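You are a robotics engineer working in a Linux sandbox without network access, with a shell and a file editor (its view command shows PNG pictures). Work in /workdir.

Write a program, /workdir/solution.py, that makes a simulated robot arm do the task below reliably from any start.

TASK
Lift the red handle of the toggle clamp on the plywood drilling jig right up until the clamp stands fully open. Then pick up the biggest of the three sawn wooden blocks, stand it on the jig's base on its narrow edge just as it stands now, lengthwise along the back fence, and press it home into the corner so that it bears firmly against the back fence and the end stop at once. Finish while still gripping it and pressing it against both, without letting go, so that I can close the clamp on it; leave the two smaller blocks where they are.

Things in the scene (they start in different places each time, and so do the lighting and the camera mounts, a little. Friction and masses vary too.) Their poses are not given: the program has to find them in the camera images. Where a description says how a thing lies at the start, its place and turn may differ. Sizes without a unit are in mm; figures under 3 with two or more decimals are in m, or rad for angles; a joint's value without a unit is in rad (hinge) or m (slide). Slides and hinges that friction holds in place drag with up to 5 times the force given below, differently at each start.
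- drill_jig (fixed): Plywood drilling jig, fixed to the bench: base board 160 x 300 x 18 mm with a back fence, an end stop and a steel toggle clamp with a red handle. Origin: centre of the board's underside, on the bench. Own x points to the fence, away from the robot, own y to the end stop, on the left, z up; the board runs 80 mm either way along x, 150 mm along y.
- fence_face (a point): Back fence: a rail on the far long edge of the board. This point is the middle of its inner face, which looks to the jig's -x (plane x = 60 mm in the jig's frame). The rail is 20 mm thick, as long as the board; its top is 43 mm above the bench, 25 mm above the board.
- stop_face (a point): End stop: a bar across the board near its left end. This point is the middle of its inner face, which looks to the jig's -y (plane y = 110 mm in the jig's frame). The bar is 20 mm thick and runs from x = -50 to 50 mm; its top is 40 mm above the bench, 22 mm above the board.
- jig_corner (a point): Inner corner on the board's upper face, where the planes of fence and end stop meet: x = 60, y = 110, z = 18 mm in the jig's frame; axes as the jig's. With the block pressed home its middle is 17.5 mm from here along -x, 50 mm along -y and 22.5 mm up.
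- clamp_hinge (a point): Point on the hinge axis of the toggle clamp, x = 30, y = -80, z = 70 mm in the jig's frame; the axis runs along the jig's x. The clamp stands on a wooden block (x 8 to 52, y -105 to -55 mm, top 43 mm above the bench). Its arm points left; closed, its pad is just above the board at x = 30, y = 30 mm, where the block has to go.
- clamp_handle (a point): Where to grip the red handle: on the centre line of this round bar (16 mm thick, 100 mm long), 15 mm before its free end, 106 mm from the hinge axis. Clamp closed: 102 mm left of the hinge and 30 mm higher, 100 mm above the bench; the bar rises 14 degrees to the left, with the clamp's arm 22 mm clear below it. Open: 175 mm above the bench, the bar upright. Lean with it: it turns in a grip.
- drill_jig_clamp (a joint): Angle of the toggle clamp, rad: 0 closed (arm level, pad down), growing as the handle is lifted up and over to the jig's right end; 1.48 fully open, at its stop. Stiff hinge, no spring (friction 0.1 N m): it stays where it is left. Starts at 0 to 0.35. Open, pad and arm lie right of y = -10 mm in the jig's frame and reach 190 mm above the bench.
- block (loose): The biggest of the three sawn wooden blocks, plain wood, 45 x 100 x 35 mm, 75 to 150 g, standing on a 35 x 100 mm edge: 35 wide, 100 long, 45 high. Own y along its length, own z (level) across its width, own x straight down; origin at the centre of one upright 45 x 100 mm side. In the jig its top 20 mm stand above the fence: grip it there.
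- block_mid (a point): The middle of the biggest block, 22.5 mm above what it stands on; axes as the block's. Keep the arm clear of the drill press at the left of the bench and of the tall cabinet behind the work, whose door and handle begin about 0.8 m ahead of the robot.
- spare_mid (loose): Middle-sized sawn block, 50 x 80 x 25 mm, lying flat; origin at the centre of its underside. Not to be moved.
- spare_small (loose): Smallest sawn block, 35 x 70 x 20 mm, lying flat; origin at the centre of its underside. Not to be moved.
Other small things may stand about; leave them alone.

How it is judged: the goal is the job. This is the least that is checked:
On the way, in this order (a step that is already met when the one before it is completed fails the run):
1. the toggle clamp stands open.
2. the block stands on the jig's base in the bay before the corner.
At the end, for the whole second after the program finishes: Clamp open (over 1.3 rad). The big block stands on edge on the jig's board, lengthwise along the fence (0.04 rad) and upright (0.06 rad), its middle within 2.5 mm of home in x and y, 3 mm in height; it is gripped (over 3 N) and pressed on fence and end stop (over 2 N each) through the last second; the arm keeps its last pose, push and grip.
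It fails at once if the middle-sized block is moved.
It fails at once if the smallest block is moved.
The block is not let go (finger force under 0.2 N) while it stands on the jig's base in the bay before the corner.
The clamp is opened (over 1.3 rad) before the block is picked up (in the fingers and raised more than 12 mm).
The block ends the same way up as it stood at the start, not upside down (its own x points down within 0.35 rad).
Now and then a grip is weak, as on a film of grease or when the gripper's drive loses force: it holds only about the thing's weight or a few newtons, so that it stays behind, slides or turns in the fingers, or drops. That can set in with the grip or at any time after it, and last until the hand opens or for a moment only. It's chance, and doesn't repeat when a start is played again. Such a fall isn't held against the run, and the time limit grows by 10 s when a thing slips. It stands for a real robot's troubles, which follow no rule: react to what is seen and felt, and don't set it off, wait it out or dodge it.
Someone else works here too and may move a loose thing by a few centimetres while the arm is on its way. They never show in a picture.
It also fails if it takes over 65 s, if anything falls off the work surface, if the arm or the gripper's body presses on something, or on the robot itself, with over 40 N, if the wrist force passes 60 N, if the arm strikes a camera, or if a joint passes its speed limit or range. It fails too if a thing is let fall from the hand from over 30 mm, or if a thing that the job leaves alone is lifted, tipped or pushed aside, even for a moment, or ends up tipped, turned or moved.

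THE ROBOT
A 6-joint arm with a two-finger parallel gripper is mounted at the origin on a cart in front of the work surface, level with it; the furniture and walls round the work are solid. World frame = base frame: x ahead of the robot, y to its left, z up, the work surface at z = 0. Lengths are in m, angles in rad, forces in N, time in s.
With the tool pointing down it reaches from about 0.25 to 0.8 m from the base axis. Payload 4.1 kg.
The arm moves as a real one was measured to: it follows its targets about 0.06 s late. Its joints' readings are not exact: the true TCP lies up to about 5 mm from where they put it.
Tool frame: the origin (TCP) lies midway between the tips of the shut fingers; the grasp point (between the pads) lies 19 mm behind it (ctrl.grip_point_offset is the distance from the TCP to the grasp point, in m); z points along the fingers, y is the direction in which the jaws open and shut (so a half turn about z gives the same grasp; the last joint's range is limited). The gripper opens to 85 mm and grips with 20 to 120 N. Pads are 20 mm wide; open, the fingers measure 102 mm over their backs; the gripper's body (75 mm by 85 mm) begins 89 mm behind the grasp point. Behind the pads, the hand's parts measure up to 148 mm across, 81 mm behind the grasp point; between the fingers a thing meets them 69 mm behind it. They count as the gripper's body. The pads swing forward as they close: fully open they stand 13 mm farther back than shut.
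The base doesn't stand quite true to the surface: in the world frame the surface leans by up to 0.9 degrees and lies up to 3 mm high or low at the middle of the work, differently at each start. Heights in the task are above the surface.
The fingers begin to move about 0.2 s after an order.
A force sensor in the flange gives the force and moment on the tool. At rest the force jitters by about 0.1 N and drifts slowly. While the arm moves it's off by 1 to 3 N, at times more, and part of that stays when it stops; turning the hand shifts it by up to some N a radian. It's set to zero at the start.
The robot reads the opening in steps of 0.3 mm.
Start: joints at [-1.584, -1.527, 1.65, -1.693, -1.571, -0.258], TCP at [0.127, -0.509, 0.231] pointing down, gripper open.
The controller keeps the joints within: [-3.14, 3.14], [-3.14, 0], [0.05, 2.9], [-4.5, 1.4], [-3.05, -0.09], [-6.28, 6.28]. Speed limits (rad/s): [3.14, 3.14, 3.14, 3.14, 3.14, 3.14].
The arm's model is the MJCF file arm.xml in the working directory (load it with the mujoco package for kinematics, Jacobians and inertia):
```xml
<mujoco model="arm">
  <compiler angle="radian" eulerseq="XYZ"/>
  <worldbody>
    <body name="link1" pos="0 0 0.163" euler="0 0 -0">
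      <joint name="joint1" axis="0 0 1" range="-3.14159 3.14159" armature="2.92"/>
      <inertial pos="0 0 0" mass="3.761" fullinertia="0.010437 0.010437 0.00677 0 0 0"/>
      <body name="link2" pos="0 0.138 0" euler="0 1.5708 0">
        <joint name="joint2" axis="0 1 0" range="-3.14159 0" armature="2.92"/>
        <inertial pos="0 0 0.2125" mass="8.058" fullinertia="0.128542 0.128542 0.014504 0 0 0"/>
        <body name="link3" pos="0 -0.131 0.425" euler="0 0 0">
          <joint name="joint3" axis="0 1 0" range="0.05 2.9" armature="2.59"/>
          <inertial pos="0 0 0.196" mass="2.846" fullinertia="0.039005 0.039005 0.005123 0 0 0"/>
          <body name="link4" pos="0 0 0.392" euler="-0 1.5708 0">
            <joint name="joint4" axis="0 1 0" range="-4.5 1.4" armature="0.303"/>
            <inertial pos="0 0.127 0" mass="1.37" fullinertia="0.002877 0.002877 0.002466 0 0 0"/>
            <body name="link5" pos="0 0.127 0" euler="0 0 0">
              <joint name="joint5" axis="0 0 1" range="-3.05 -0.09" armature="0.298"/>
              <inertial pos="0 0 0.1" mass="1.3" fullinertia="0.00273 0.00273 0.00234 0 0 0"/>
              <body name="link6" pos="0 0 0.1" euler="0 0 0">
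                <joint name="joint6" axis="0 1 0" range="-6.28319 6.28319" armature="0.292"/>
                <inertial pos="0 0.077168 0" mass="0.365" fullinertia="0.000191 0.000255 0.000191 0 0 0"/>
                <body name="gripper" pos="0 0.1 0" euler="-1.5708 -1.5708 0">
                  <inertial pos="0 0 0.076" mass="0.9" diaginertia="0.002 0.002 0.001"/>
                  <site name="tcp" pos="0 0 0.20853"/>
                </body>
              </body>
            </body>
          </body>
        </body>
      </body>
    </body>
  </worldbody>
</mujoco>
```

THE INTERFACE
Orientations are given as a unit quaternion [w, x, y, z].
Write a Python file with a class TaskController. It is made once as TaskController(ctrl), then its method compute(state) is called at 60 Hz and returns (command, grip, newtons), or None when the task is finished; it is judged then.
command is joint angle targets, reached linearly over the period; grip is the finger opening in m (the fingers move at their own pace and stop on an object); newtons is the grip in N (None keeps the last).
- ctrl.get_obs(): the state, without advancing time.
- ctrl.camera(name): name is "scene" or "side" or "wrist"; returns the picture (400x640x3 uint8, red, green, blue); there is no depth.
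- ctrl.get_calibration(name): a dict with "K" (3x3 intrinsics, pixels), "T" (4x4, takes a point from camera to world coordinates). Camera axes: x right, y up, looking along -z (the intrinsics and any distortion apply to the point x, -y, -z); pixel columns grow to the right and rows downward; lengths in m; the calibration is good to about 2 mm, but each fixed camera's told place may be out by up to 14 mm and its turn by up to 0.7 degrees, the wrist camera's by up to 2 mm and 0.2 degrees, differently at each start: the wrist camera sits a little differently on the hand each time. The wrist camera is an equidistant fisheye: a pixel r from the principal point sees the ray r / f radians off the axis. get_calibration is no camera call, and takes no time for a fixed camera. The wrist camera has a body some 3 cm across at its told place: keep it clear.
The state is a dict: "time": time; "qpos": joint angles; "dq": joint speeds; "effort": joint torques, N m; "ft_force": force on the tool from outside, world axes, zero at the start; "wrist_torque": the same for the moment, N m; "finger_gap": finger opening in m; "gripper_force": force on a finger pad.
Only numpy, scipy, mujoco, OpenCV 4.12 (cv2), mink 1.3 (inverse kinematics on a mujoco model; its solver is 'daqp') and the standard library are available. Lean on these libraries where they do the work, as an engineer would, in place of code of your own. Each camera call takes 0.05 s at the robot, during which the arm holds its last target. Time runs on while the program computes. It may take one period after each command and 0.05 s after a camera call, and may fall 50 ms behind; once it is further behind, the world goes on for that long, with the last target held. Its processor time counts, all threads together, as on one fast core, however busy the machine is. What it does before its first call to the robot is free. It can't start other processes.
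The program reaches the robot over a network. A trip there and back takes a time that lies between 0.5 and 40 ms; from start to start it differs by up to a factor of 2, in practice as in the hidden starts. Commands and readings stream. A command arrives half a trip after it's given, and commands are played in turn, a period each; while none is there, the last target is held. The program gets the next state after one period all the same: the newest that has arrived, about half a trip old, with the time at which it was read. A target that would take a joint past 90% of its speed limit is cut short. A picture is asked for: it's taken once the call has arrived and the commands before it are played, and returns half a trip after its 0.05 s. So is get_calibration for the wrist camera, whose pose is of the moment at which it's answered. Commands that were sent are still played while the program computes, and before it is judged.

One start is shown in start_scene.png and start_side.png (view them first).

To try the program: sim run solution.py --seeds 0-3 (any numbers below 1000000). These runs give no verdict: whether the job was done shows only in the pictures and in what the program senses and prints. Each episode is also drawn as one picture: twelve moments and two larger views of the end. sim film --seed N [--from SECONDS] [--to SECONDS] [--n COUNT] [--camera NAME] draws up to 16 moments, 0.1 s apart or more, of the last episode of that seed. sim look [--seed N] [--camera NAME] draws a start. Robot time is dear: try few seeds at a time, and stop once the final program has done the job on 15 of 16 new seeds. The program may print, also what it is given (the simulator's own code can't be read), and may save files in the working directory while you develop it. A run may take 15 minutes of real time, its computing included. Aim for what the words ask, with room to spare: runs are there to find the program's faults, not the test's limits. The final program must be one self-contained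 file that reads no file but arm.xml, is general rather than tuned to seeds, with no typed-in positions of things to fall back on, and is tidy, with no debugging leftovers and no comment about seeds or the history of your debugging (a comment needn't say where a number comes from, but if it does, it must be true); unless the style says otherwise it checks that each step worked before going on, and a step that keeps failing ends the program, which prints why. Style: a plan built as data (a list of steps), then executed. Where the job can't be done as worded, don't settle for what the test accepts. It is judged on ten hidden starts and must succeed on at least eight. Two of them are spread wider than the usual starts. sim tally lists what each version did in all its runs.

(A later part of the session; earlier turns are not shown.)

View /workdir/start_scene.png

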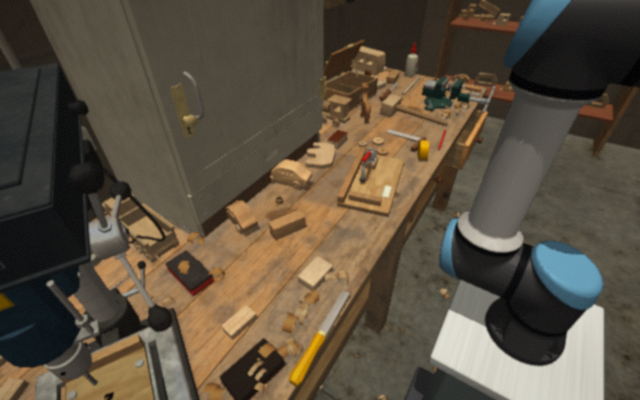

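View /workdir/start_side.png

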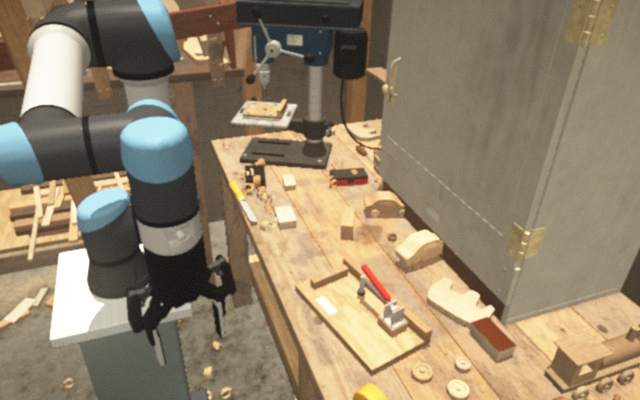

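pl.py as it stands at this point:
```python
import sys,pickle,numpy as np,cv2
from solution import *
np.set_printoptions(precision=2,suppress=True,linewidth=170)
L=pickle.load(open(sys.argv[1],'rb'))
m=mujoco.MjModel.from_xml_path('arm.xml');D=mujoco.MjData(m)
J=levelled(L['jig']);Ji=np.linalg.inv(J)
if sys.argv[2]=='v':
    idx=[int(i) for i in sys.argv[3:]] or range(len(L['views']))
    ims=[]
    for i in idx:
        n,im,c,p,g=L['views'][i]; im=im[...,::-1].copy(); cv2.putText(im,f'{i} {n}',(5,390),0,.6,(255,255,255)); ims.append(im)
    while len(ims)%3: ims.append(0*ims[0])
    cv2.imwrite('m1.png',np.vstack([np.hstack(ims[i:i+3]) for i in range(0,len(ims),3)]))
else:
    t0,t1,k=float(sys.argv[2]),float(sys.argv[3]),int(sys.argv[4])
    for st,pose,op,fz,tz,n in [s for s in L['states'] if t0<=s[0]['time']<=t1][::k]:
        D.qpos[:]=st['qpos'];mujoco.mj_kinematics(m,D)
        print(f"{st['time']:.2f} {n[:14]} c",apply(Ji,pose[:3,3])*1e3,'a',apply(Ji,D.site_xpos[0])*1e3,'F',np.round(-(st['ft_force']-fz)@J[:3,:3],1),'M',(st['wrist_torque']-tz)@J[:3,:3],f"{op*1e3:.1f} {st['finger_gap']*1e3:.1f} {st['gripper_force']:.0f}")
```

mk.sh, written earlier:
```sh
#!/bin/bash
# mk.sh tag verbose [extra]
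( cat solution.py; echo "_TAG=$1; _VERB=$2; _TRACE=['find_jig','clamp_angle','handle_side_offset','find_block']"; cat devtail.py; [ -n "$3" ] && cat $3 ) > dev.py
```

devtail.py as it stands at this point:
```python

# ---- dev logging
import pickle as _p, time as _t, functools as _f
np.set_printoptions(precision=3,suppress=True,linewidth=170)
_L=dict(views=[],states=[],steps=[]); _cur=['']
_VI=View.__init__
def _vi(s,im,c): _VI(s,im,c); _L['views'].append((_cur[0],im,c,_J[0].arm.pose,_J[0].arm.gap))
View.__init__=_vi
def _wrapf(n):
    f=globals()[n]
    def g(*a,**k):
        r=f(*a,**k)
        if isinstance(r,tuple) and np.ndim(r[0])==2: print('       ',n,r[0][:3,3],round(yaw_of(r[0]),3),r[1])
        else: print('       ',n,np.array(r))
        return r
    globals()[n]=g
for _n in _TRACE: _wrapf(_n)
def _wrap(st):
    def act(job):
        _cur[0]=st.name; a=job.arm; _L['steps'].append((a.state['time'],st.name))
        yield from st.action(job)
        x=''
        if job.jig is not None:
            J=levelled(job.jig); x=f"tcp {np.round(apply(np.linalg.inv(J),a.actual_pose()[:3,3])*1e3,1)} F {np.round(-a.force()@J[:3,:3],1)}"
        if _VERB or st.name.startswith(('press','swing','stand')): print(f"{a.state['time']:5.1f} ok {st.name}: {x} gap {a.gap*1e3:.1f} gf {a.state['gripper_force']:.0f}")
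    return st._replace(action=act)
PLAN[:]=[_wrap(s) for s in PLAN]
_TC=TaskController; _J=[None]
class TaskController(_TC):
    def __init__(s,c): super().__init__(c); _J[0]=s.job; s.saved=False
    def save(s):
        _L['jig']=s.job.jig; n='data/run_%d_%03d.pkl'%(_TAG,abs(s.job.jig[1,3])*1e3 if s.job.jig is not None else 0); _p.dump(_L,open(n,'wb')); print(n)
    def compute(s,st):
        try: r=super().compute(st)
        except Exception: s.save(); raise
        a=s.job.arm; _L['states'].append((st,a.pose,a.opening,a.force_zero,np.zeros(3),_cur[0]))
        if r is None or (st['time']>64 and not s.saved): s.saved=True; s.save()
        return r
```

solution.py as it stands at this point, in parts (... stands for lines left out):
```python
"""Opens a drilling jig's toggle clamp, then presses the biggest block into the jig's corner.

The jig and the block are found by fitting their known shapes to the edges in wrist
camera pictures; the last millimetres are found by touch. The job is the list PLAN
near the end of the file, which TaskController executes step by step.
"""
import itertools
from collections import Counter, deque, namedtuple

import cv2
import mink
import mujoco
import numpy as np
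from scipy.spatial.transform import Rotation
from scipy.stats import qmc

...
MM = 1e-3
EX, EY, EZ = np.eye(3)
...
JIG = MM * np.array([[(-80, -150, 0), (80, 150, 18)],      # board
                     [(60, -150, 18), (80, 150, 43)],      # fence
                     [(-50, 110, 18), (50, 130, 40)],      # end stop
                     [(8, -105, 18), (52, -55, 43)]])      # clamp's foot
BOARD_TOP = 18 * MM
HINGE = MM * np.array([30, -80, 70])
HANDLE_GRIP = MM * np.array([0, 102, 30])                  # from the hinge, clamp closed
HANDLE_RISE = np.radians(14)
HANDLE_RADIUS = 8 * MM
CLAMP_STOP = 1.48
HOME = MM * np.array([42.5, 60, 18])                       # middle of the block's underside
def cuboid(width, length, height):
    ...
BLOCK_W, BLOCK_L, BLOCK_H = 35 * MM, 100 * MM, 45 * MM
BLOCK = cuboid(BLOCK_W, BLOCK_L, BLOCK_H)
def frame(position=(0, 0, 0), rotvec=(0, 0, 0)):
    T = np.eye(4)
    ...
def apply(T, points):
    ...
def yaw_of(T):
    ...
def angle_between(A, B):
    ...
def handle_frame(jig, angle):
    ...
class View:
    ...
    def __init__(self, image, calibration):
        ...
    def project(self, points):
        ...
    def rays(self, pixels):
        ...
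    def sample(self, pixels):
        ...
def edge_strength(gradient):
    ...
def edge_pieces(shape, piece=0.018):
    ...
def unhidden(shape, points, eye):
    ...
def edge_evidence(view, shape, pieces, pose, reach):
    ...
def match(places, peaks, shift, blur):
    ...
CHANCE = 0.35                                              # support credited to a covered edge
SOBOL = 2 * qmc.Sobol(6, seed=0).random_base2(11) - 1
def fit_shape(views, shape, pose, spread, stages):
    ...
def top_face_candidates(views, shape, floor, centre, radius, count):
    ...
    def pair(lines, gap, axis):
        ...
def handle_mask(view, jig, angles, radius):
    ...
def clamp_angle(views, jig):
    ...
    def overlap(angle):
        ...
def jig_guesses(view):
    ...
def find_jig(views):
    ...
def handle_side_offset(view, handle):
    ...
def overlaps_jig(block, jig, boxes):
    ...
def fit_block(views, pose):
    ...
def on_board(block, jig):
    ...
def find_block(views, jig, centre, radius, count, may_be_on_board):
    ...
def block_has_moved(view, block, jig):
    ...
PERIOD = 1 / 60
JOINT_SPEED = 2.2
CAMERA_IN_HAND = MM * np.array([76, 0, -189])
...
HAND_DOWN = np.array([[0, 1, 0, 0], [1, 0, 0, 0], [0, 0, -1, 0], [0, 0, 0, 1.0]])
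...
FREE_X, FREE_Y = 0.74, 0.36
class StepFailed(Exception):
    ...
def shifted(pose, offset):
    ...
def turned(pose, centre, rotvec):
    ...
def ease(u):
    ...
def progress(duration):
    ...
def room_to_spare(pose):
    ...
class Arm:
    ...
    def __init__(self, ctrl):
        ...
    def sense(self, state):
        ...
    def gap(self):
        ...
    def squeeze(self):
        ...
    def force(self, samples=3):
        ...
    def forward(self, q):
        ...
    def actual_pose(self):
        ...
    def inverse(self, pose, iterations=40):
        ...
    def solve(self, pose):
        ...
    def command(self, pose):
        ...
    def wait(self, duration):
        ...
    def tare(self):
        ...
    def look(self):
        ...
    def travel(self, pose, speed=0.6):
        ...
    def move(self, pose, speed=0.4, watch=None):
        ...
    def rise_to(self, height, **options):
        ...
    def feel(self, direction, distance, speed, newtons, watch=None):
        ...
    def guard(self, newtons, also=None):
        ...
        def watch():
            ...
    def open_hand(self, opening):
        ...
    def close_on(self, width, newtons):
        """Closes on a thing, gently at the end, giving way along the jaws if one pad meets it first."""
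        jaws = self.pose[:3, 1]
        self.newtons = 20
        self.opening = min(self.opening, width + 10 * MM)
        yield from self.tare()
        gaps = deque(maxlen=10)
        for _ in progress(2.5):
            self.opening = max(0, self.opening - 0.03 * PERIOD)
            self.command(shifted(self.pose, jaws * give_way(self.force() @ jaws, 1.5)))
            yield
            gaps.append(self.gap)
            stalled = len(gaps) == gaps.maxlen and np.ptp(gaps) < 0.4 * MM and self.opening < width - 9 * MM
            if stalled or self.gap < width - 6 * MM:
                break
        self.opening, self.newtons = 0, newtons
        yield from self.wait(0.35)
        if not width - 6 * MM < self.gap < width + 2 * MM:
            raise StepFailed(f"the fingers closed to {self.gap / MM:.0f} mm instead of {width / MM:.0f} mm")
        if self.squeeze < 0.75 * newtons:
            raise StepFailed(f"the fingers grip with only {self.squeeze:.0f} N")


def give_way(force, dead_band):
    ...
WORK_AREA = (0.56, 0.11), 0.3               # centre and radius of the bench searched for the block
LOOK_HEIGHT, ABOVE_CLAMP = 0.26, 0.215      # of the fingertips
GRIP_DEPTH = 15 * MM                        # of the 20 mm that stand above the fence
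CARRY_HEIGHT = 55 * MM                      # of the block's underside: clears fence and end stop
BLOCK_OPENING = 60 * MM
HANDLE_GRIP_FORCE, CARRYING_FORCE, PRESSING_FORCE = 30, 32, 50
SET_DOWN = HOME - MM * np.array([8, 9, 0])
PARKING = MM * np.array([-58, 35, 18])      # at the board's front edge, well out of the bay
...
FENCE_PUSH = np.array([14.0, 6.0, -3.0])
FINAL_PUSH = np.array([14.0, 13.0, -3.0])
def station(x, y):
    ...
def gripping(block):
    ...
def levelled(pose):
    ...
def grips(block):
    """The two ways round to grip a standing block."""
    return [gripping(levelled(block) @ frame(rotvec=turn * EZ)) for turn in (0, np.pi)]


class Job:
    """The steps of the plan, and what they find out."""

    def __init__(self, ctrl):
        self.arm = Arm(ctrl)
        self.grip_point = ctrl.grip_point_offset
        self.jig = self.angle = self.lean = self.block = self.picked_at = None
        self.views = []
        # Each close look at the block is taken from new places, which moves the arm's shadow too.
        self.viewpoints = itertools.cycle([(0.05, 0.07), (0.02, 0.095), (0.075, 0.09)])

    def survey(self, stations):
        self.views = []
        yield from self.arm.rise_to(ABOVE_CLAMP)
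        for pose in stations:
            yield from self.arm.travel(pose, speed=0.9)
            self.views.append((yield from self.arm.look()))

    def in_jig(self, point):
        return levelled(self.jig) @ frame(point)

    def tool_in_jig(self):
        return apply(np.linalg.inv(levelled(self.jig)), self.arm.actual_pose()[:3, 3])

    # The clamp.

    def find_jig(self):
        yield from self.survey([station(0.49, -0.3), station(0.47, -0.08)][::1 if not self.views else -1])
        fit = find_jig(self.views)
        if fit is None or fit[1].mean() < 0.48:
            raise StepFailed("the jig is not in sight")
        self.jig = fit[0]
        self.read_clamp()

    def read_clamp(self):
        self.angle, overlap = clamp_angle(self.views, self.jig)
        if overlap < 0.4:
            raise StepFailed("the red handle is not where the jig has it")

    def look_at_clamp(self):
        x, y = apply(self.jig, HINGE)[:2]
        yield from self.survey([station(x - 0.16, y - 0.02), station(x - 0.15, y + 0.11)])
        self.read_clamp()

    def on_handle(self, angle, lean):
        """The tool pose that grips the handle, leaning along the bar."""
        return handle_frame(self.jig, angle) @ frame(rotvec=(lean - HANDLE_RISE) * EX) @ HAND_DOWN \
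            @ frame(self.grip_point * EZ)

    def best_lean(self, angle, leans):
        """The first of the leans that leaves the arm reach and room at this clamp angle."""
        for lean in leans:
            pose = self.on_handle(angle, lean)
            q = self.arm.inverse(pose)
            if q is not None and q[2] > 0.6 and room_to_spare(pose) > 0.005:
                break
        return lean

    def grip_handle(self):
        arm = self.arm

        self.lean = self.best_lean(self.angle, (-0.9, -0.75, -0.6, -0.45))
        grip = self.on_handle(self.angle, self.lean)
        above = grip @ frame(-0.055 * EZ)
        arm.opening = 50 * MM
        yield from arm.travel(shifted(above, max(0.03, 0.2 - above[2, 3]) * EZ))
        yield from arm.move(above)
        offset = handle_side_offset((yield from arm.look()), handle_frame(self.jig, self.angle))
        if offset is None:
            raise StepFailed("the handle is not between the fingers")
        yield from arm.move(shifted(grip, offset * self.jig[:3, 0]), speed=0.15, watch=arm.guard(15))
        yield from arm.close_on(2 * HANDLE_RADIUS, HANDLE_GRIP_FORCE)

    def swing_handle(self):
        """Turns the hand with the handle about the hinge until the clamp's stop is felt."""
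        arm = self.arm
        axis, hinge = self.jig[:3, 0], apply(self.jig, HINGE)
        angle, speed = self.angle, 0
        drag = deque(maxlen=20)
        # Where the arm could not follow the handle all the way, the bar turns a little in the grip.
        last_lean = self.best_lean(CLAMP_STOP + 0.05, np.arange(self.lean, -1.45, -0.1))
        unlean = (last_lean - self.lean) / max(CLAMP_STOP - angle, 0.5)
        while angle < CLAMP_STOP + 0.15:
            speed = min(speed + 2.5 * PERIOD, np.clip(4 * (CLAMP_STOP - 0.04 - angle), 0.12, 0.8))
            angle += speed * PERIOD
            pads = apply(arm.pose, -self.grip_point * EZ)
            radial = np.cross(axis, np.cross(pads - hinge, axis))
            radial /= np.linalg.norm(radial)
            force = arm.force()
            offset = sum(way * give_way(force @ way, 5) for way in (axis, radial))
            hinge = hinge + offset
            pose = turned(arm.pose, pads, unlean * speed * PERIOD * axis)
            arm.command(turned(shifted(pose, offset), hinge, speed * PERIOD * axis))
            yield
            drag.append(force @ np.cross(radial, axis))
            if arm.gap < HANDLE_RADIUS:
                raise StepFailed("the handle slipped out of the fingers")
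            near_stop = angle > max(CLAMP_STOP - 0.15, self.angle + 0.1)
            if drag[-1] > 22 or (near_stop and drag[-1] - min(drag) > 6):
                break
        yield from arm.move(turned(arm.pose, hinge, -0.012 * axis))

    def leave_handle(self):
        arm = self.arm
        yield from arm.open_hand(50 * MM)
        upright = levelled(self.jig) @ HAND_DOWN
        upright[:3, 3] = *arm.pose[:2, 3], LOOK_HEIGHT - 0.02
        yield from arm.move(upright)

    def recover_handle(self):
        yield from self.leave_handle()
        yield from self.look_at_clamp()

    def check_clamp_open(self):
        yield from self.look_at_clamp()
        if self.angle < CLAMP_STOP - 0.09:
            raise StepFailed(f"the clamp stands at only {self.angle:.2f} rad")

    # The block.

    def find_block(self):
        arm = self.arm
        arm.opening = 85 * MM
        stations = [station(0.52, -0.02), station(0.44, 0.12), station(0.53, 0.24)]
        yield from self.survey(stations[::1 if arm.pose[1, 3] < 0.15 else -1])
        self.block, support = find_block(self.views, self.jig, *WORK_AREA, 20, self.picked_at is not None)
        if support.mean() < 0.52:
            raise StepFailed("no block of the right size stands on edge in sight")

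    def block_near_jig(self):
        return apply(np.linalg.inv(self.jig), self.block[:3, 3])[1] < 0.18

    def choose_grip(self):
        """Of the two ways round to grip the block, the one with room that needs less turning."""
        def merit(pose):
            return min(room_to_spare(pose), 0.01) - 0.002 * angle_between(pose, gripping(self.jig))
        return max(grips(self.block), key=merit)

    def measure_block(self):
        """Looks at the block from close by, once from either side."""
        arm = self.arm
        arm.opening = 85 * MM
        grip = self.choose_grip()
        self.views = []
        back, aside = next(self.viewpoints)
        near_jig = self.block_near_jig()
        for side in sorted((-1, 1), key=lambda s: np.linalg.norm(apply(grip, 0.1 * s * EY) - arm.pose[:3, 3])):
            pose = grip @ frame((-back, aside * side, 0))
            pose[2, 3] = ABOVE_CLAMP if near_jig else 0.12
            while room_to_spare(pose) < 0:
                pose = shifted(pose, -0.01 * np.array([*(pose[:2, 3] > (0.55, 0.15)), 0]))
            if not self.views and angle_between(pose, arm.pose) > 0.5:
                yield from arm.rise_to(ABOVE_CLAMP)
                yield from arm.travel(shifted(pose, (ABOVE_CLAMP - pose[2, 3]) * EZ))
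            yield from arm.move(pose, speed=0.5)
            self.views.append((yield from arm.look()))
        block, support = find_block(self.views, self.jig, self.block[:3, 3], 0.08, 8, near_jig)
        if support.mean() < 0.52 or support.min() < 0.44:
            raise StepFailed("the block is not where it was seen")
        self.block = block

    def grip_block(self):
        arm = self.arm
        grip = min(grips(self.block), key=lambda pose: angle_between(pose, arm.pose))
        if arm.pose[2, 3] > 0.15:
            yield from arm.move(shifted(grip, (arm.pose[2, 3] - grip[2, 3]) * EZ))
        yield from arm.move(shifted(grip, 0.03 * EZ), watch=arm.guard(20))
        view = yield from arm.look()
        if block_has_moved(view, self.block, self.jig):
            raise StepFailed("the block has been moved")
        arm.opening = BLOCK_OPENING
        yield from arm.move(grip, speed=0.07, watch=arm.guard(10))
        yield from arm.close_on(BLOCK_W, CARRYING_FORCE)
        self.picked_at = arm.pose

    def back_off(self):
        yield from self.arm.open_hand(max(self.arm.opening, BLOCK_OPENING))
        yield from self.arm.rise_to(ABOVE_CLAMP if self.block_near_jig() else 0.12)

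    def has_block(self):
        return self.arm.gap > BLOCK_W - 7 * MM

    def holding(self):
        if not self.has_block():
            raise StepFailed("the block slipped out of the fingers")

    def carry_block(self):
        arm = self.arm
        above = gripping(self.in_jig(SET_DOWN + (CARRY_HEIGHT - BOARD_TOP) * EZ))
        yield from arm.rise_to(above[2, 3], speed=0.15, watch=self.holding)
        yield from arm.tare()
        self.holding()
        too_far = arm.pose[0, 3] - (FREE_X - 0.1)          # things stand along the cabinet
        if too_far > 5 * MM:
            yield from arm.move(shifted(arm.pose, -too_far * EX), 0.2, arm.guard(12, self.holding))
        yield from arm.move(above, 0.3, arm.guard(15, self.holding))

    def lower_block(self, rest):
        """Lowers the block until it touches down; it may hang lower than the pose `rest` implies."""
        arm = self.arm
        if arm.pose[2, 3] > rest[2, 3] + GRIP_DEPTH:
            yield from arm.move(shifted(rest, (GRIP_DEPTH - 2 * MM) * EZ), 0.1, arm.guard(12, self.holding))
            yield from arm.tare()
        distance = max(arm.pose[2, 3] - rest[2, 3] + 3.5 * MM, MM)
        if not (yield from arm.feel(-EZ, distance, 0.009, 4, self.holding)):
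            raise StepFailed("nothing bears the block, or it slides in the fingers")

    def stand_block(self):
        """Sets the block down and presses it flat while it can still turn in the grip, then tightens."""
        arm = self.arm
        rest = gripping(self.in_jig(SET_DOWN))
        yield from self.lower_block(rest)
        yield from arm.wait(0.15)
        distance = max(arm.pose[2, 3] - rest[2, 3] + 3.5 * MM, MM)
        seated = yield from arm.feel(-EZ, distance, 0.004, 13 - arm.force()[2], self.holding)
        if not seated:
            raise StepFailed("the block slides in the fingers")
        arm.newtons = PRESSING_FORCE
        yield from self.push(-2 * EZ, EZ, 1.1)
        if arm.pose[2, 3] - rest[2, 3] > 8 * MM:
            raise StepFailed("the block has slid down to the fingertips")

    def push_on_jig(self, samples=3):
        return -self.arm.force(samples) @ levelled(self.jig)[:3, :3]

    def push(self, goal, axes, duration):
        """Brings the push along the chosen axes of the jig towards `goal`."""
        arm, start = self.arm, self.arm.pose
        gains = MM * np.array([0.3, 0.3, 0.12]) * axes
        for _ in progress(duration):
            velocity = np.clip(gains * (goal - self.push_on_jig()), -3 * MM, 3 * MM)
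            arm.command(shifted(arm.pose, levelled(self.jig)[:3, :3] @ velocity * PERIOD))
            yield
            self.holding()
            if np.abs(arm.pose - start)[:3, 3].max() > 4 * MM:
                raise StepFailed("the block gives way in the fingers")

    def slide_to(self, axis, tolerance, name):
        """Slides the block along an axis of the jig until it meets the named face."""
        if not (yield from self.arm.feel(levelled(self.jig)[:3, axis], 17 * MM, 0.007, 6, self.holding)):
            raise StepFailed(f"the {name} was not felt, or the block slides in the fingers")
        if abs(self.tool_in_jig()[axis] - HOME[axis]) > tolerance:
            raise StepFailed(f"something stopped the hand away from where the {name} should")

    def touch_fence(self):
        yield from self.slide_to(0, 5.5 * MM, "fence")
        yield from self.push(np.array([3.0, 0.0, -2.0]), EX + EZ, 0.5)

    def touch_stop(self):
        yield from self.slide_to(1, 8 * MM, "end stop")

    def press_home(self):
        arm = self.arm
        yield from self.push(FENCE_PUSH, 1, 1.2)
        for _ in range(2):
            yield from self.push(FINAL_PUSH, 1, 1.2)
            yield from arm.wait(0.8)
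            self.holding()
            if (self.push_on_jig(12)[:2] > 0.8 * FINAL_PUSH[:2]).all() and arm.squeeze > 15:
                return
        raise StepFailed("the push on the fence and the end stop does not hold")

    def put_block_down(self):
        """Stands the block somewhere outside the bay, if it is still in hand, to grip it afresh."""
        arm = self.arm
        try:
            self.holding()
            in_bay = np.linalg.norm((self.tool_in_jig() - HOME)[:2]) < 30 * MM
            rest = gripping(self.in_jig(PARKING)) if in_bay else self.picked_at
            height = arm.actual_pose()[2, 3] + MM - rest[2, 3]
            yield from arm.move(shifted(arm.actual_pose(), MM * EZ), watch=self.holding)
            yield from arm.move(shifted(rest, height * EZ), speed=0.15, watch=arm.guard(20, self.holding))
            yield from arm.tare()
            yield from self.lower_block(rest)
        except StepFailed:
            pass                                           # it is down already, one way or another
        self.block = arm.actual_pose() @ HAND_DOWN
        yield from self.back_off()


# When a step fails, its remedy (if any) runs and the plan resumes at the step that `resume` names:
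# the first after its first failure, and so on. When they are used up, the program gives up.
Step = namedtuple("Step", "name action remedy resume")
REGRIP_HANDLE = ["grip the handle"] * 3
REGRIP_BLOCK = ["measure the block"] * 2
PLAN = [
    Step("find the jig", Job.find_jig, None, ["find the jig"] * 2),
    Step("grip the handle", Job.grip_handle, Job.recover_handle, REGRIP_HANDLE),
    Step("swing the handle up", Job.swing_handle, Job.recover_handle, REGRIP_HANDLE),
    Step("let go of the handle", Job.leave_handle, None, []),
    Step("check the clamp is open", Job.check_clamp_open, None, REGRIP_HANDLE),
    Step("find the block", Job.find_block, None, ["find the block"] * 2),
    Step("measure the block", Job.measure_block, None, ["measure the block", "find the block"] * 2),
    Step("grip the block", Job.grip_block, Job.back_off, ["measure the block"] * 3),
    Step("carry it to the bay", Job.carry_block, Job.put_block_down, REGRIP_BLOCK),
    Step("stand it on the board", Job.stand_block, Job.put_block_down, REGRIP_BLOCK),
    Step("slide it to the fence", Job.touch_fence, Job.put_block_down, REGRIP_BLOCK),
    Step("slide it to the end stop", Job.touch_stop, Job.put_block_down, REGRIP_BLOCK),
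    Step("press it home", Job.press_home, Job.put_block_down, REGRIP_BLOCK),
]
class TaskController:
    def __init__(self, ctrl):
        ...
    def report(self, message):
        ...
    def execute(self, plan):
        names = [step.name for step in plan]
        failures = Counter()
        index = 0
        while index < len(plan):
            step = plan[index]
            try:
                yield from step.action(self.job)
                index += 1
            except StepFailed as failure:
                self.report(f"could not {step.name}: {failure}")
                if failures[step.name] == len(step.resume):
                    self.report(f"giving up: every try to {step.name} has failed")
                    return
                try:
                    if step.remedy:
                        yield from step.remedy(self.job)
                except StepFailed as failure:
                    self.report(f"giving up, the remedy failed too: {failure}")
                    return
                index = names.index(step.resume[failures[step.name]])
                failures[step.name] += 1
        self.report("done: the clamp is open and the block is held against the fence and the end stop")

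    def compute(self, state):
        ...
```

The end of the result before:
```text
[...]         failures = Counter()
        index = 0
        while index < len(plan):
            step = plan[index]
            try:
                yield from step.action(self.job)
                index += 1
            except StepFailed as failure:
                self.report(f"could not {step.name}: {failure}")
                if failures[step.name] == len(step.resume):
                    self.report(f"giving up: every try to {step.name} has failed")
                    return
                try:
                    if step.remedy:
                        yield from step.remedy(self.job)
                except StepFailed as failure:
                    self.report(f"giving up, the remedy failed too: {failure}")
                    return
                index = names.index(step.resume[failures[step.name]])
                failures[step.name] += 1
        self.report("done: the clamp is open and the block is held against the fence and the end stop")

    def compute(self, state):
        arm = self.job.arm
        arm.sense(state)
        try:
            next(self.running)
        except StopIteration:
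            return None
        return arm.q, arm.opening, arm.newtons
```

```bash
cd /workdir; python - <<'E'
s=open('solution.py').read()
def rep(a,b):
    global s
    assert s.count(a)==1,(s.count(a),a); s=s.replace(a,b)
def between(a,b,new):
    global s
    i=s.index(a); j=s.index(b,i); s=s[:i]+new+s[j:]
between("    def back_off(self):","    def carry_block",'''    def has_block(self):
        return BLOCK_W - 7 * MM < self.arm.gap < BLOCK_W + 3 * MM

    def holding(self):
        if not self.has_block():
            raise StepFailed("the block slipped out of the fingers")

''')
rep("""        yield from arm.close_on(BLOCK_W, CARRYING_FORCE)
        self.picked_at = arm.pose
""","""        self.picked_at = grip
        yield from arm.close_on(BLOCK_W, CARRYING_FORCE)
""")
between("    def put_block_down","# When a step fails",'''    def put_block_down(self):
        """Frees the hand for a fresh grip, first standing the block outside the bay if it is still held."""
        arm = self.arm
        if self.has_block():
            in_bay = np.linalg.norm((self.tool_in_jig() - HOME)[:2]) < 45 * MM
            rest = gripping(self.in_jig(PARKING)) if in_bay else self.picked_at
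            if np.linalg.norm((rest - arm.pose)[:3, 3]) > 3 * MM:
                with suppress(StepFailed):                 # the block was lost or is stuck: lower it here
                    yield from arm.move(shifted(arm.actual_pose(), MM * EZ), watch=self.holding)
                    over = shifted(rest, (arm.pose[2, 3] - rest[2, 3]) * EZ)
                    yield from arm.move(over, 0.2, arm.guard(20, self.holding))
                with suppress(StepFailed):                 # the block is down already
                    yield from arm.tare()
                    yield from self.lower_block(shifted(arm.pose, (rest[2, 3] - arm.pose[2, 3]) * EZ))
        self.block = arm.actual_pose() @ HAND_DOWN
        yield from arm.open_hand(max(arm.opening, BLOCK_OPENING))
        yield from arm.rise_to(ABOVE_CLAMP if self.block_near_jig() else 0.12)


''')
rep("Job.grip_block, Job.back_off","Job.grip_block, Job.put_block_down")
rep("from collections import Counter, deque, namedtuple\n","from collections import Counter, deque, namedtuple\nfrom contextlib import suppress\n")
rep('''        if self.squeeze < 0.75 * newtons:
''','''        self.check_squeeze()

    def check_squeeze(self):
        if self.squeeze < 0.75 * self.newtons:
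''')
rep("""        yield from arm.tare()
        self.holding()
        too_far""","""        yield from arm.tare()
        self.holding()
        arm.check_squeeze()
        too_far""")
rep("        arm = self.arm\n\n        self.lean","        arm = self.arm\n        self.lean")
rep('''        self.report("done: the clamp is open and the block is held against the fence and the end stop")''','''        fence, stop, _ = self.job.push_on_jig(12)
        self.report(f"done: clamp open at {self.job.angle:.2f} rad; block gripped with {self.job.arm.squeeze:.0f} N, "
                    f"pushed towards the fence with {fence:.0f} N and the end stop with {stop:.0f} N")''')
rep('''something stopped the hand away from where the {name} should")''','''something other than the {name} stopped the hand")''')
open('solution.py','w').write(s)
d=open('devtail.py').read()
d=d.replace("s.job; s.saved=False","s.job; s.saved=False; s.c=c; _L['start']=c.camera('scene')").replace("        _L['jig']=s.job.jig;","        _L['end']=(s.c.camera('scene'),s.c.camera('wrist'),s.c.get_calibration('wrist'));_L['jig']=s.job.jig;")
d=d.replace("%(_TAG,abs(s.job.jig[1,3])*1e3 if s.job.jig is not None else 0)","%(_TAG,abs(s.job.jig[1,3])*1e4 if s.job.jig is not None else 0)")
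open('devtail.py','w').write(d)
E
sed -i "s/_TRACE=\[.*\]\"/_TRACE=['find_jig','clamp_angle','find_block']\"/" mk.sh; ./mk.sh 6 0; python -c "import dev"; sim run dev.py --seeds 10-17
```

```text
seed 10: ran (48.14 s, 1.18 s of it while the program computed)
  peaks (forces smoothed over 0.04 s; joint_speed as a share of its limit): {'wrist_N': 18.96, 'joint_speed': 0.7}
  printed:
            find_jig [ 0.528 -0.29   0.002] 0.058 [0.635 0.707]
            clamp_angle [0.18  0.796]
      9.6 ok swing the handle up: tcp [ 28.1 -92.4 159.8] F [ 0.6 -8.7 -4.2] gap 13.6 gf 35
            clamp_angle [1.47 0.83]
            find_block [0.603 0.257 0.001] 0.134 [0.575 0.782 0.749]
            find_block [0.606 0.255 0.005] 0.132 [0.643 0.648]
            find_block [0.605 0.256 0.002] 0.134 [0.681]
     24.4 s  could not grip the block: the fingers grip with only 3 N
            find_block [0.604 0.254 0.006] 0.135 [0.61  0.594]
            find_block [0.604 0.252 0.001] 0.13 [0.66]
     40.5 ok stand it on the board: tcp [34.8 50.7 50.6] F [-0.9  0.5 -4.4] gap 31.7 gf 49
     46.6 ok press it home: tcp [42.2 58.2 50.7] F [13.7 12.5 -2.9] gap 31.7 gf 50
     46.6 s  done: clamp open at 1.47 rad; block gripped with 50 N, pushed towards the fence with 14 N and the end stop with 13 N
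    data/run_6_2900.pkl
seed 11: ran (36.89 s, 1.01 s of it while the program computed)
  peaks (forces smoothed over 0.04 s; joint_speed as a share of its limit): {'wrist_N': 19.13, 'joint_speed': 0.69}
  printed:
            find_jig [ 0.533 -0.273  0.   ] 0.022 [0.651 0.712]
            clamp_angle [0.07  0.773]
      9.6 ok swing the handle up: tcp [ 27.1 -89.6 158.6] F [ 3.7 -5.6  6.1] gap 13.6 gf 34
            clamp_angle [1.48 0.83]
            find_block [ 0.503  0.115 -0.005] 0.318 [0.682 0.729 0.784]
            find_block [ 0.505  0.114 -0.002] 0.322 [0.739 0.714]
            find_block [ 0.505  0.114 -0.004] 0.32 [0.723]
     29.1 ok stand it on the board: tcp [34.8 50.8 51.4] F [-1.4  0.3 -4.7] gap 31.7 gf 49
     35.4 ok press it home: tcp [42.8 59.8 51.7] F [13.7 12.3 -3.4] gap 31.4 gf 50
     35.4 s  done: clamp open at 1.48 rad; block gripped with 50 N, pushed towards the fence with 14 N and the end stop with 12 N
    data/run_6_2726.pkl
seed 12: ran (36.18 s, 1.18 s of it while the program computed)
  peaks (forces smoothed over 0.04 s; joint_speed as a share of its limit): {'wrist_N': 18.9, 'joint_speed': 0.69}
  printed:
            find_jig [ 0.502 -0.2    0.005] 0.065 [0.629 0.702]
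            clamp_angle [0.15  0.819]
      9.6 ok swing the handle up: tcp [ 25.3 -92.  158. ] F [ 5.9 -8.2  4.4] gap 13.3 gf 34
            clamp_angle [1.47  0.828]
            find_block [0.625 0.049 0.002] 0.534 [0.609 0.787 0.767]
            find_block [0.621 0.049 0.005] 0.535 [0.693 0.726]
            find_block [0.621 0.048 0.004] 0.536 [0.747]
     28.3 ok stand it on the board: tcp [34.8 50.8 49.7] F [-1.2 -0.2 -4.7] gap 31.7 gf 49
     34.7 ok press it home: tcp [41.3 61.6 50.1] F [13.8 12.4 -3.7] gap 31.7 gf 50
     34.7 s  done: clamp open at 1.47 rad; block gripped with 50 N, pushed towards the fence with 14 N and the end stop with 12 N
    data/run_6_2002.pkl
seed 13: ran (39.43 s, 1.72 s of it while the program computed)
  peaks (forces smoothed over 0.04 s; joint_speed as a share of its limit): {'wrist_N': 19.59, 'joint_speed': 0.69}; upsets: ['block was moved 32 mm at 14.4 s']
  printed:
            find_jig [ 0.522 -0.272  0.003] 0.09 [0.644 0.71 ]
            clamp_angle [-0.01   0.809]
      9.2 ok swing the handle up: tcp [ 27.4 -87.3 155.9] F [ 3.1 -4.3  7.1] gap 13.6 gf 34
            clamp_angle [1.48  0.837]
            find_block [0.401 0.305 0.009] 2.186 [0.494 0.451 0.49 ]
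     14.8 s  could not find the block: no block of the right size stands on edge in sight
            find_block [0.592 0.122 0.   ] 0.571 [0.767 0.704 0.623]
            find_block [0.59  0.123 0.003] 0.569 [0.609 0.631]
            find_block [0.591 0.123 0.002] 0.571 [0.592]
     31.5 ok stand it on the board: tcp [34.8 50.7 48.7] F [-1.5  0.8 -4.6] gap 31.7 gf 49
     37.9 ok press it home: tcp [41.2 61.8 48.8] F [14.  12.4 -2.7] gap 31.7 gf 50
     37.9 s  done: clamp open at 1.48 rad; block gripped with 50 N, pushed towards the fence with 14 N and the end stop with 12 N
    data/run_6_2722.pkl
seed 14: ran (37.72 s, 1.23 s of it while the program computed)
  peaks (forces smoothed over 0.04 s; joint_speed as a share of its limit): {'wrist_N': 22.98, 'joint_speed': 0.69}
  printed:
            find_jig [ 0.485 -0.299  0.003] 0.267 [0.624 0.574]
            clamp_angle [0.25  0.842]
      9.8 ok swing the handle up: tcp [ 28.7 -90.1 158.2] F [  7.  -14.9   4.1] gap 13.6 gf 35
            clamp_angle [1.48  0.745]
            find_block [ 0.525  0.055 -0.001] 0.159 [0.529 0.663 0.694]
            find_block [0.524 0.054 0.001] 0.16 [0.656 0.601]
            find_block [ 0.524  0.053 -0.   ] 0.159 [0.626]
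     29.6 ok stand it on the board: tcp [34.6 50.7 48.9] F [-0.5  0.3 -4.7] gap 31.7 gf 49
     36.2 ok press it home: tcp [43.8 60.3 49. ] F [13.9 12.6 -2.4] gap 31.7 gf 50
     36.2 s  done: clamp open at 1.48 rad; block gripped with 50 N, pushed towards the fence with 14 N and the end stop with 12 N
    data/run_6_2992.pkl
seed 15: ran (36.08 s, 0.98 s of it while the program computed)
  peaks (forces smoothed over 0.04 s; joint_speed as a share of its limit): {'wrist_N': 20.81, 'joint_speed': 0.69}
  printed:
            find_jig [ 0.518 -0.249 -0.002] 0.025 [0.638 0.73 ]
            clamp_angle [0.2   0.803]
      9.4 ok swing the handle up: tcp [ 26.5 -94.2 159. ] F [ 1.7 -1.7 -4. ] gap 13.3 gf 35
            clamp_angle [1.47  0.837]
            find_block [0.59  0.215 0.002] 3.043 [0.764 0.774 0.657]
            find_block [0.587 0.212 0.005] 3.045 [0.649 0.706]
            find_block [ 0.586  0.211 -0.003] 3.05 [0.643]
     28.7 ok stand it on the board: tcp [34.8 50.8 50.7] F [-1.1  0.4 -4.6] gap 31.4 gf 50
     34.6 ok press it home: tcp [41.7 57.5 51. ] F [13.8 12.6 -3.2] gap 31.4 gf 50
     34.6 s  done: clamp open at 1.47 rad; block gripped with 50 N, pushed towards the fence with 14 N and the end stop with 13 N
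    data/run_6_2493.pkl
seed 16: ran (44.21 s, 1.86 s of it while the program computed)
  peaks (forces smoothed over 0.04 s; joint_speed as a share of its limit): {'wrist_N': 19.64, 'joint_speed': 0.69}; upsets: ['block was moved 20 mm at 13.8 s']
  printed:
            find_jig [ 0.498 -0.175  0.006] 0.117 [0.689 0.584]
            clamp_angle [0.22  0.825]
      9.1 ok swing the handle up: tcp [ 29.4 -89.6 157.9] F [  5.6 -10.1   3.6] gap 13.6 gf 34
            clamp_angle [1.47  0.828]
            find_block [0.412 0.296 0.017] 0.446 [0.538 0.484 0.453]
     14.8 s  could not find the block: no block of the right size stands on edge in sight
            find_block [0.573 0.181 0.003] 2.485 [0.712 0.76  0.648]
            find_block [0.573 0.179 0.005] 2.481 [0.692 0.661]
            find_block [0.572 0.179 0.003] 2.468 [0.703]
     23.8 s  could not grip the block: the fingers grip with only 13 N
            find_block [0.572 0.18  0.005] 2.479 [0.649 0.652]
            find_block [0.572 0.179 0.003] 2.473 [0.697]
     36.0 ok stand it on the board: tcp [34.8 50.8 49.5] F [-0.8  0.1 -4.3] gap 31.7 gf 49
     42.7 ok press it home: tcp [44.  60.3 49.4] F [13.8 12.6 -2.7] gap 31.7 gf 50
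     42.7 s  done: clamp open at 1.47 rad; block gripped with 50 N, pushed towards the fence with 14 N and the end stop with 13 N
    data/run_6_1747.pkl
seed 17: ran (36.42 s, 1.02 s of it while the program computed)
  peaks (forces smoothed over 0.04 s; joint_speed as a share of its limit): {'wrist_N': 18.47, 'joint_speed': 0.69}
  printed:
            find_jig [ 0.511 -0.214  0.002] 0.12 [0.699 0.621]
            clamp_angle [0.08  0.829]
      9.3 ok swing the handle up: tcp [ 25.6 -92.4 155.5] F [ 3.7 -9.7  4.3] gap 13.6 gf 34
            clamp_angle [1.47  0.838]
            find_block [0.588 0.211 0.006] 0.257 [0.694 0.712 0.75 ]
            find_block [0.585 0.211 0.008] 0.269 [0.604 0.721]
            find_block [0.585 0.211 0.006] 0.26 [0.694]
     28.6 ok stand it on the board: tcp [34.8 50.8 50.7] F [-0.9  0.4 -4.3] gap 31.7 gf 50
     35.0 ok press it home: tcp [40.5 61.6 51. ] F [13.7 12.4 -3.2] gap 31.4 gf 50
     35.0 s  done: clamp open at 1.47 rad; block gripped with 50 N, pushed towards the fence with 14 N and the end stop with 12 N
    data/run_6_2142.pkl
seed 10 drawn, picture: /workdir/pics/film_31_10.png
seed 11 drawn, picture: /workdir/pics/film_31_11.png
seed 12 drawn, picture: /workdir/pics/film_31_12.png
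seed 13 drawn, picture: /workdir/pics/film_31_13.png
seed 14 drawn, picture: /workdir/pics/film_31_14.png
seed 15 drawn, picture: /workdir/pics/film_31_15.png
seed 16 drawn, picture: /workdir/pics/film_31_16.png
seed 17 drawn, picture: /workdir/pics/film_31_17.png
8 run
```

```bash
cd /workdir; cat > t9.py <<'E'
from solution import *
import pickle,glob,sys
np.set_printoptions(precision=3,suppress=True,linewidth=170)
A=[];B=[]
for f in sorted(glob.glob(sys.argv[1])):
    L=pickle.load(open(f,'rb')); sc,w,c=L['end']; v=View(w,c)
    j,s=fit_shape([v],JIG,L['jig'],(.004,.004,.002,.003,.003,.01),((1,1.2),(0,.8)))
    b,sb=fit_shape([v],BLOCK,j@frame(HOME),(.005,.005,.001,.02,.02,.05),((1,1.2),(0,.8)))
    r=np.linalg.inv(j@frame(HOME))@b; print(f,apply(r,.0225*EZ)[:2]*1e3,Rotation.from_matrix(r[:3,:3]).as_rotvec(),s,sb)
    A.append(cv2.resize(w[100:340,210:400],None,fx=2.4,fy=2.4,interpolation=cv2.INTER_CUBIC))
    B.append(np.hstack([L['start'][130:360,170:398],sc[130:360,170:398]]))
cv2.imwrite('m1.png',np.vstack([np.hstack(A[:4]),np.hstack(A[4:8]),np.hstack(B[:4]),np.hstack(B[4:8])])[...,::-1])
E
python t9.py 'data/run_6_*'; python pl.py data/run_6_2992.pkl 8.6 10.2 4 | cut -c1-140
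```

View /workdir/m1.png

```text
data/run_6_1747.pkl [-0.412  0.1  ] [ 0.001 -0.006 -0.003] [0.497] [0.574]
data/run_6_2002.pkl [-0.078 -0.07 ] [-0.014 -0.006  0.009] [0.513] [0.572]
data/run_6_2142.pkl [-0.154  0.093] [-0.    -0.01  -0.012] [0.537] [0.591]
data/run_6_2493.pkl [0.185 0.277] [ 0.006 -0.004 -0.008] [0.515] [0.579]
data/run_6_2722.pkl [ 0.404 -0.356] [ 0.004 -0.002  0.001] [0.475] [0.511]
data/run_6_2726.pkl [0.05 0.46] [ 0.002 -0.001 -0.021] [0.526] [0.495]
data/run_6_2900.pkl [1.312 0.252] [-0.001  0.    -0.012] [0.456] [0.49]
data/run_6_2992.pkl [-1.3   -1.077] [-0.018 -0.003 -0.003] [0.459] [0.544]
8.61 swing the hand c [ 29.33 -83.32 159.51] a [ 28.82 -81.66 158.94] F [ 6.3 -7.9  4.2] M [0.39 0.71 1.02] 0.0 13.6 35
8.68 swing the hand c [ 29.29 -84.03 159.47] a [ 28.81 -82.42 159.01] F [ 6.4 -7.6  3.6] M [0.37 0.7  1.03] 0.0 13.6 35
8.74 swing the hand c [ 29.26 -84.74 159.43] a [ 28.79 -83.08 158.96] F [ 5.6 -7.7  4.3] M [0.24 0.67 1.02] 0.0 13.6 35
8.81 swing the hand c [ 29.24 -85.45 159.37] a [ 28.79 -83.77 158.92] F [ 6.2 -7.8  4.7] M [0.18 0.62 1.01] 0.0 13.6 35
8.88 swing the hand c [ 29.2  -86.16 159.29] a [ 28.78 -84.48 158.88] F [ 6.  -8.3  5.1] M [0.16 0.61 0.99] 0.0 13.6 35
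8.94 swing the hand c [ 29.17 -86.86 159.2 ] a [ 28.76 -85.19 158.82] F [ 6.4 -8.3  5.4] M [0.14 0.56 0.99] 0.0 13.6 35
9.01 swing the hand c [ 29.15 -87.57 159.1 ] a [ 28.75 -85.89 158.75] F [ 5.7 -8.   4.7] M [0.17 0.54 0.98] 0.0 13.6 35
9.07 swing the hand c [ 29.13 -88.27 159.  ] a [ 28.73 -86.6  158.68] F [ 5.6 -8.5  4.5] M [0.19 0.5  0.98] 0.0 13.6 35
9.14 swing the hand c [ 29.11 -88.98 158.9 ] a [ 28.73 -87.3  158.61] F [ 5.5 -7.7  4.9] M [0.2  0.49 0.98] 0.0 13.6 35
9.21 swing the hand c [ 29.11 -89.68 158.8 ] a [ 28.71 -88.01 158.51] F [ 5.6 -8.3  4. ] M [0.2  0.48 0.98] 0.0 13.6 35
9.28 swing the hand c [ 29.09 -90.39 158.7 ] a [ 28.73 -88.7  158.43] F [ 5.7 -8.4  3.5] M [0.2  0.48 0.98] 0.0 13.6 35
9.34 swing the hand c [ 29.06 -91.09 158.59] a [ 28.71 -89.41 158.35] F [ 5.6 -8.8  4. ] M [0.19 0.46 0.98] 0.0 13.6 35
9.41 swing the hand c [ 29.04 -91.79 158.46] a [ 28.71 -90.09 158.24] F [  5.7 -11.1   4.3] M [0.78 0.41 0.95] 0.0 13.6 35
9.47 swing the hand c [ 29.02 -92.31 158.35] a [ 28.7  -90.21 158.26] F [  6.1 -18.2   2.5] M [2.37 0.63 1.  ] 0.0 13.6 35
9.54 swing the hand c [ 29.02 -92.17 158.37] a [ 28.75 -90.29 158.25] F [  7.4 -23.7  -0.6] M [4.05 0.79 0.97] 0.0 13.6 35
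9.61 swing the hand c [ 29.02 -91.78 158.43] a [ 28.77 -90.31 158.2 ] F [  7.8 -23.2  -0.3] M [3.73 0.9  1.01] 0.0 13.6 35
9.68 swing the hand c [ 29.02 -91.4  158.48] a [ 28.78 -90.17 158.17] F [  6.7 -19.6   1.9] M [2.61 0.81 0.99] 0.0 13.6 35
9.74 swing the hand c [ 29.02 -91.26 158.5 ] a [ 28.74 -90.12 158.18] F [  7.  -15.6   3.8] M [1.46 0.69 0.96] 0.0 13.6 35
9.81 let go of the  c [ 29.02 -91.25 158.5 ] a [ 28.74 -90.13 158.23] F [  6.5 -13.4   5.2] M [0.86 0.57 0.91] 50.0 13.6 35
9.88 let go of the  c [ 29.02 -91.25 158.5 ] a [ 28.74 -90.15 158.23] F [  6.2 -13.2   4.4] M [0.99 0.51 0.87] 50.0 13.6 35
9.94 let go of the  c [ 29.02 -91.25 158.5 ] a [ 28.74 -90.13 158.23] F [  6.1 -13.2   3.7] M [1.11 0.48 0.85] 50.0 13.6 35
10.01 let go of the  c [ 29.02 -91.25 158.5 ] a [ 28.76 -90.14 158.22] F [  5.6 -14.7   6.9] M [0.96 0.4  0.72] 50.0 14.3 27
10.07 let go of the  c [ 29.02 -91.25 158.5 ] a [ 29.02 -90.98 158.23] F [-0.2 -0.7 -0.7] M [-0.99 -0.03 -0.03] 50.0 23.1 0
10.14 let go of the  c [ 29.02 -91.25 158.5 ] a [ 29.03 -91.24 158.46] F [ 0.1 -1.2 -1.2] M [-0.96 -0.02 -0.02] 50.0 33.3 0
```

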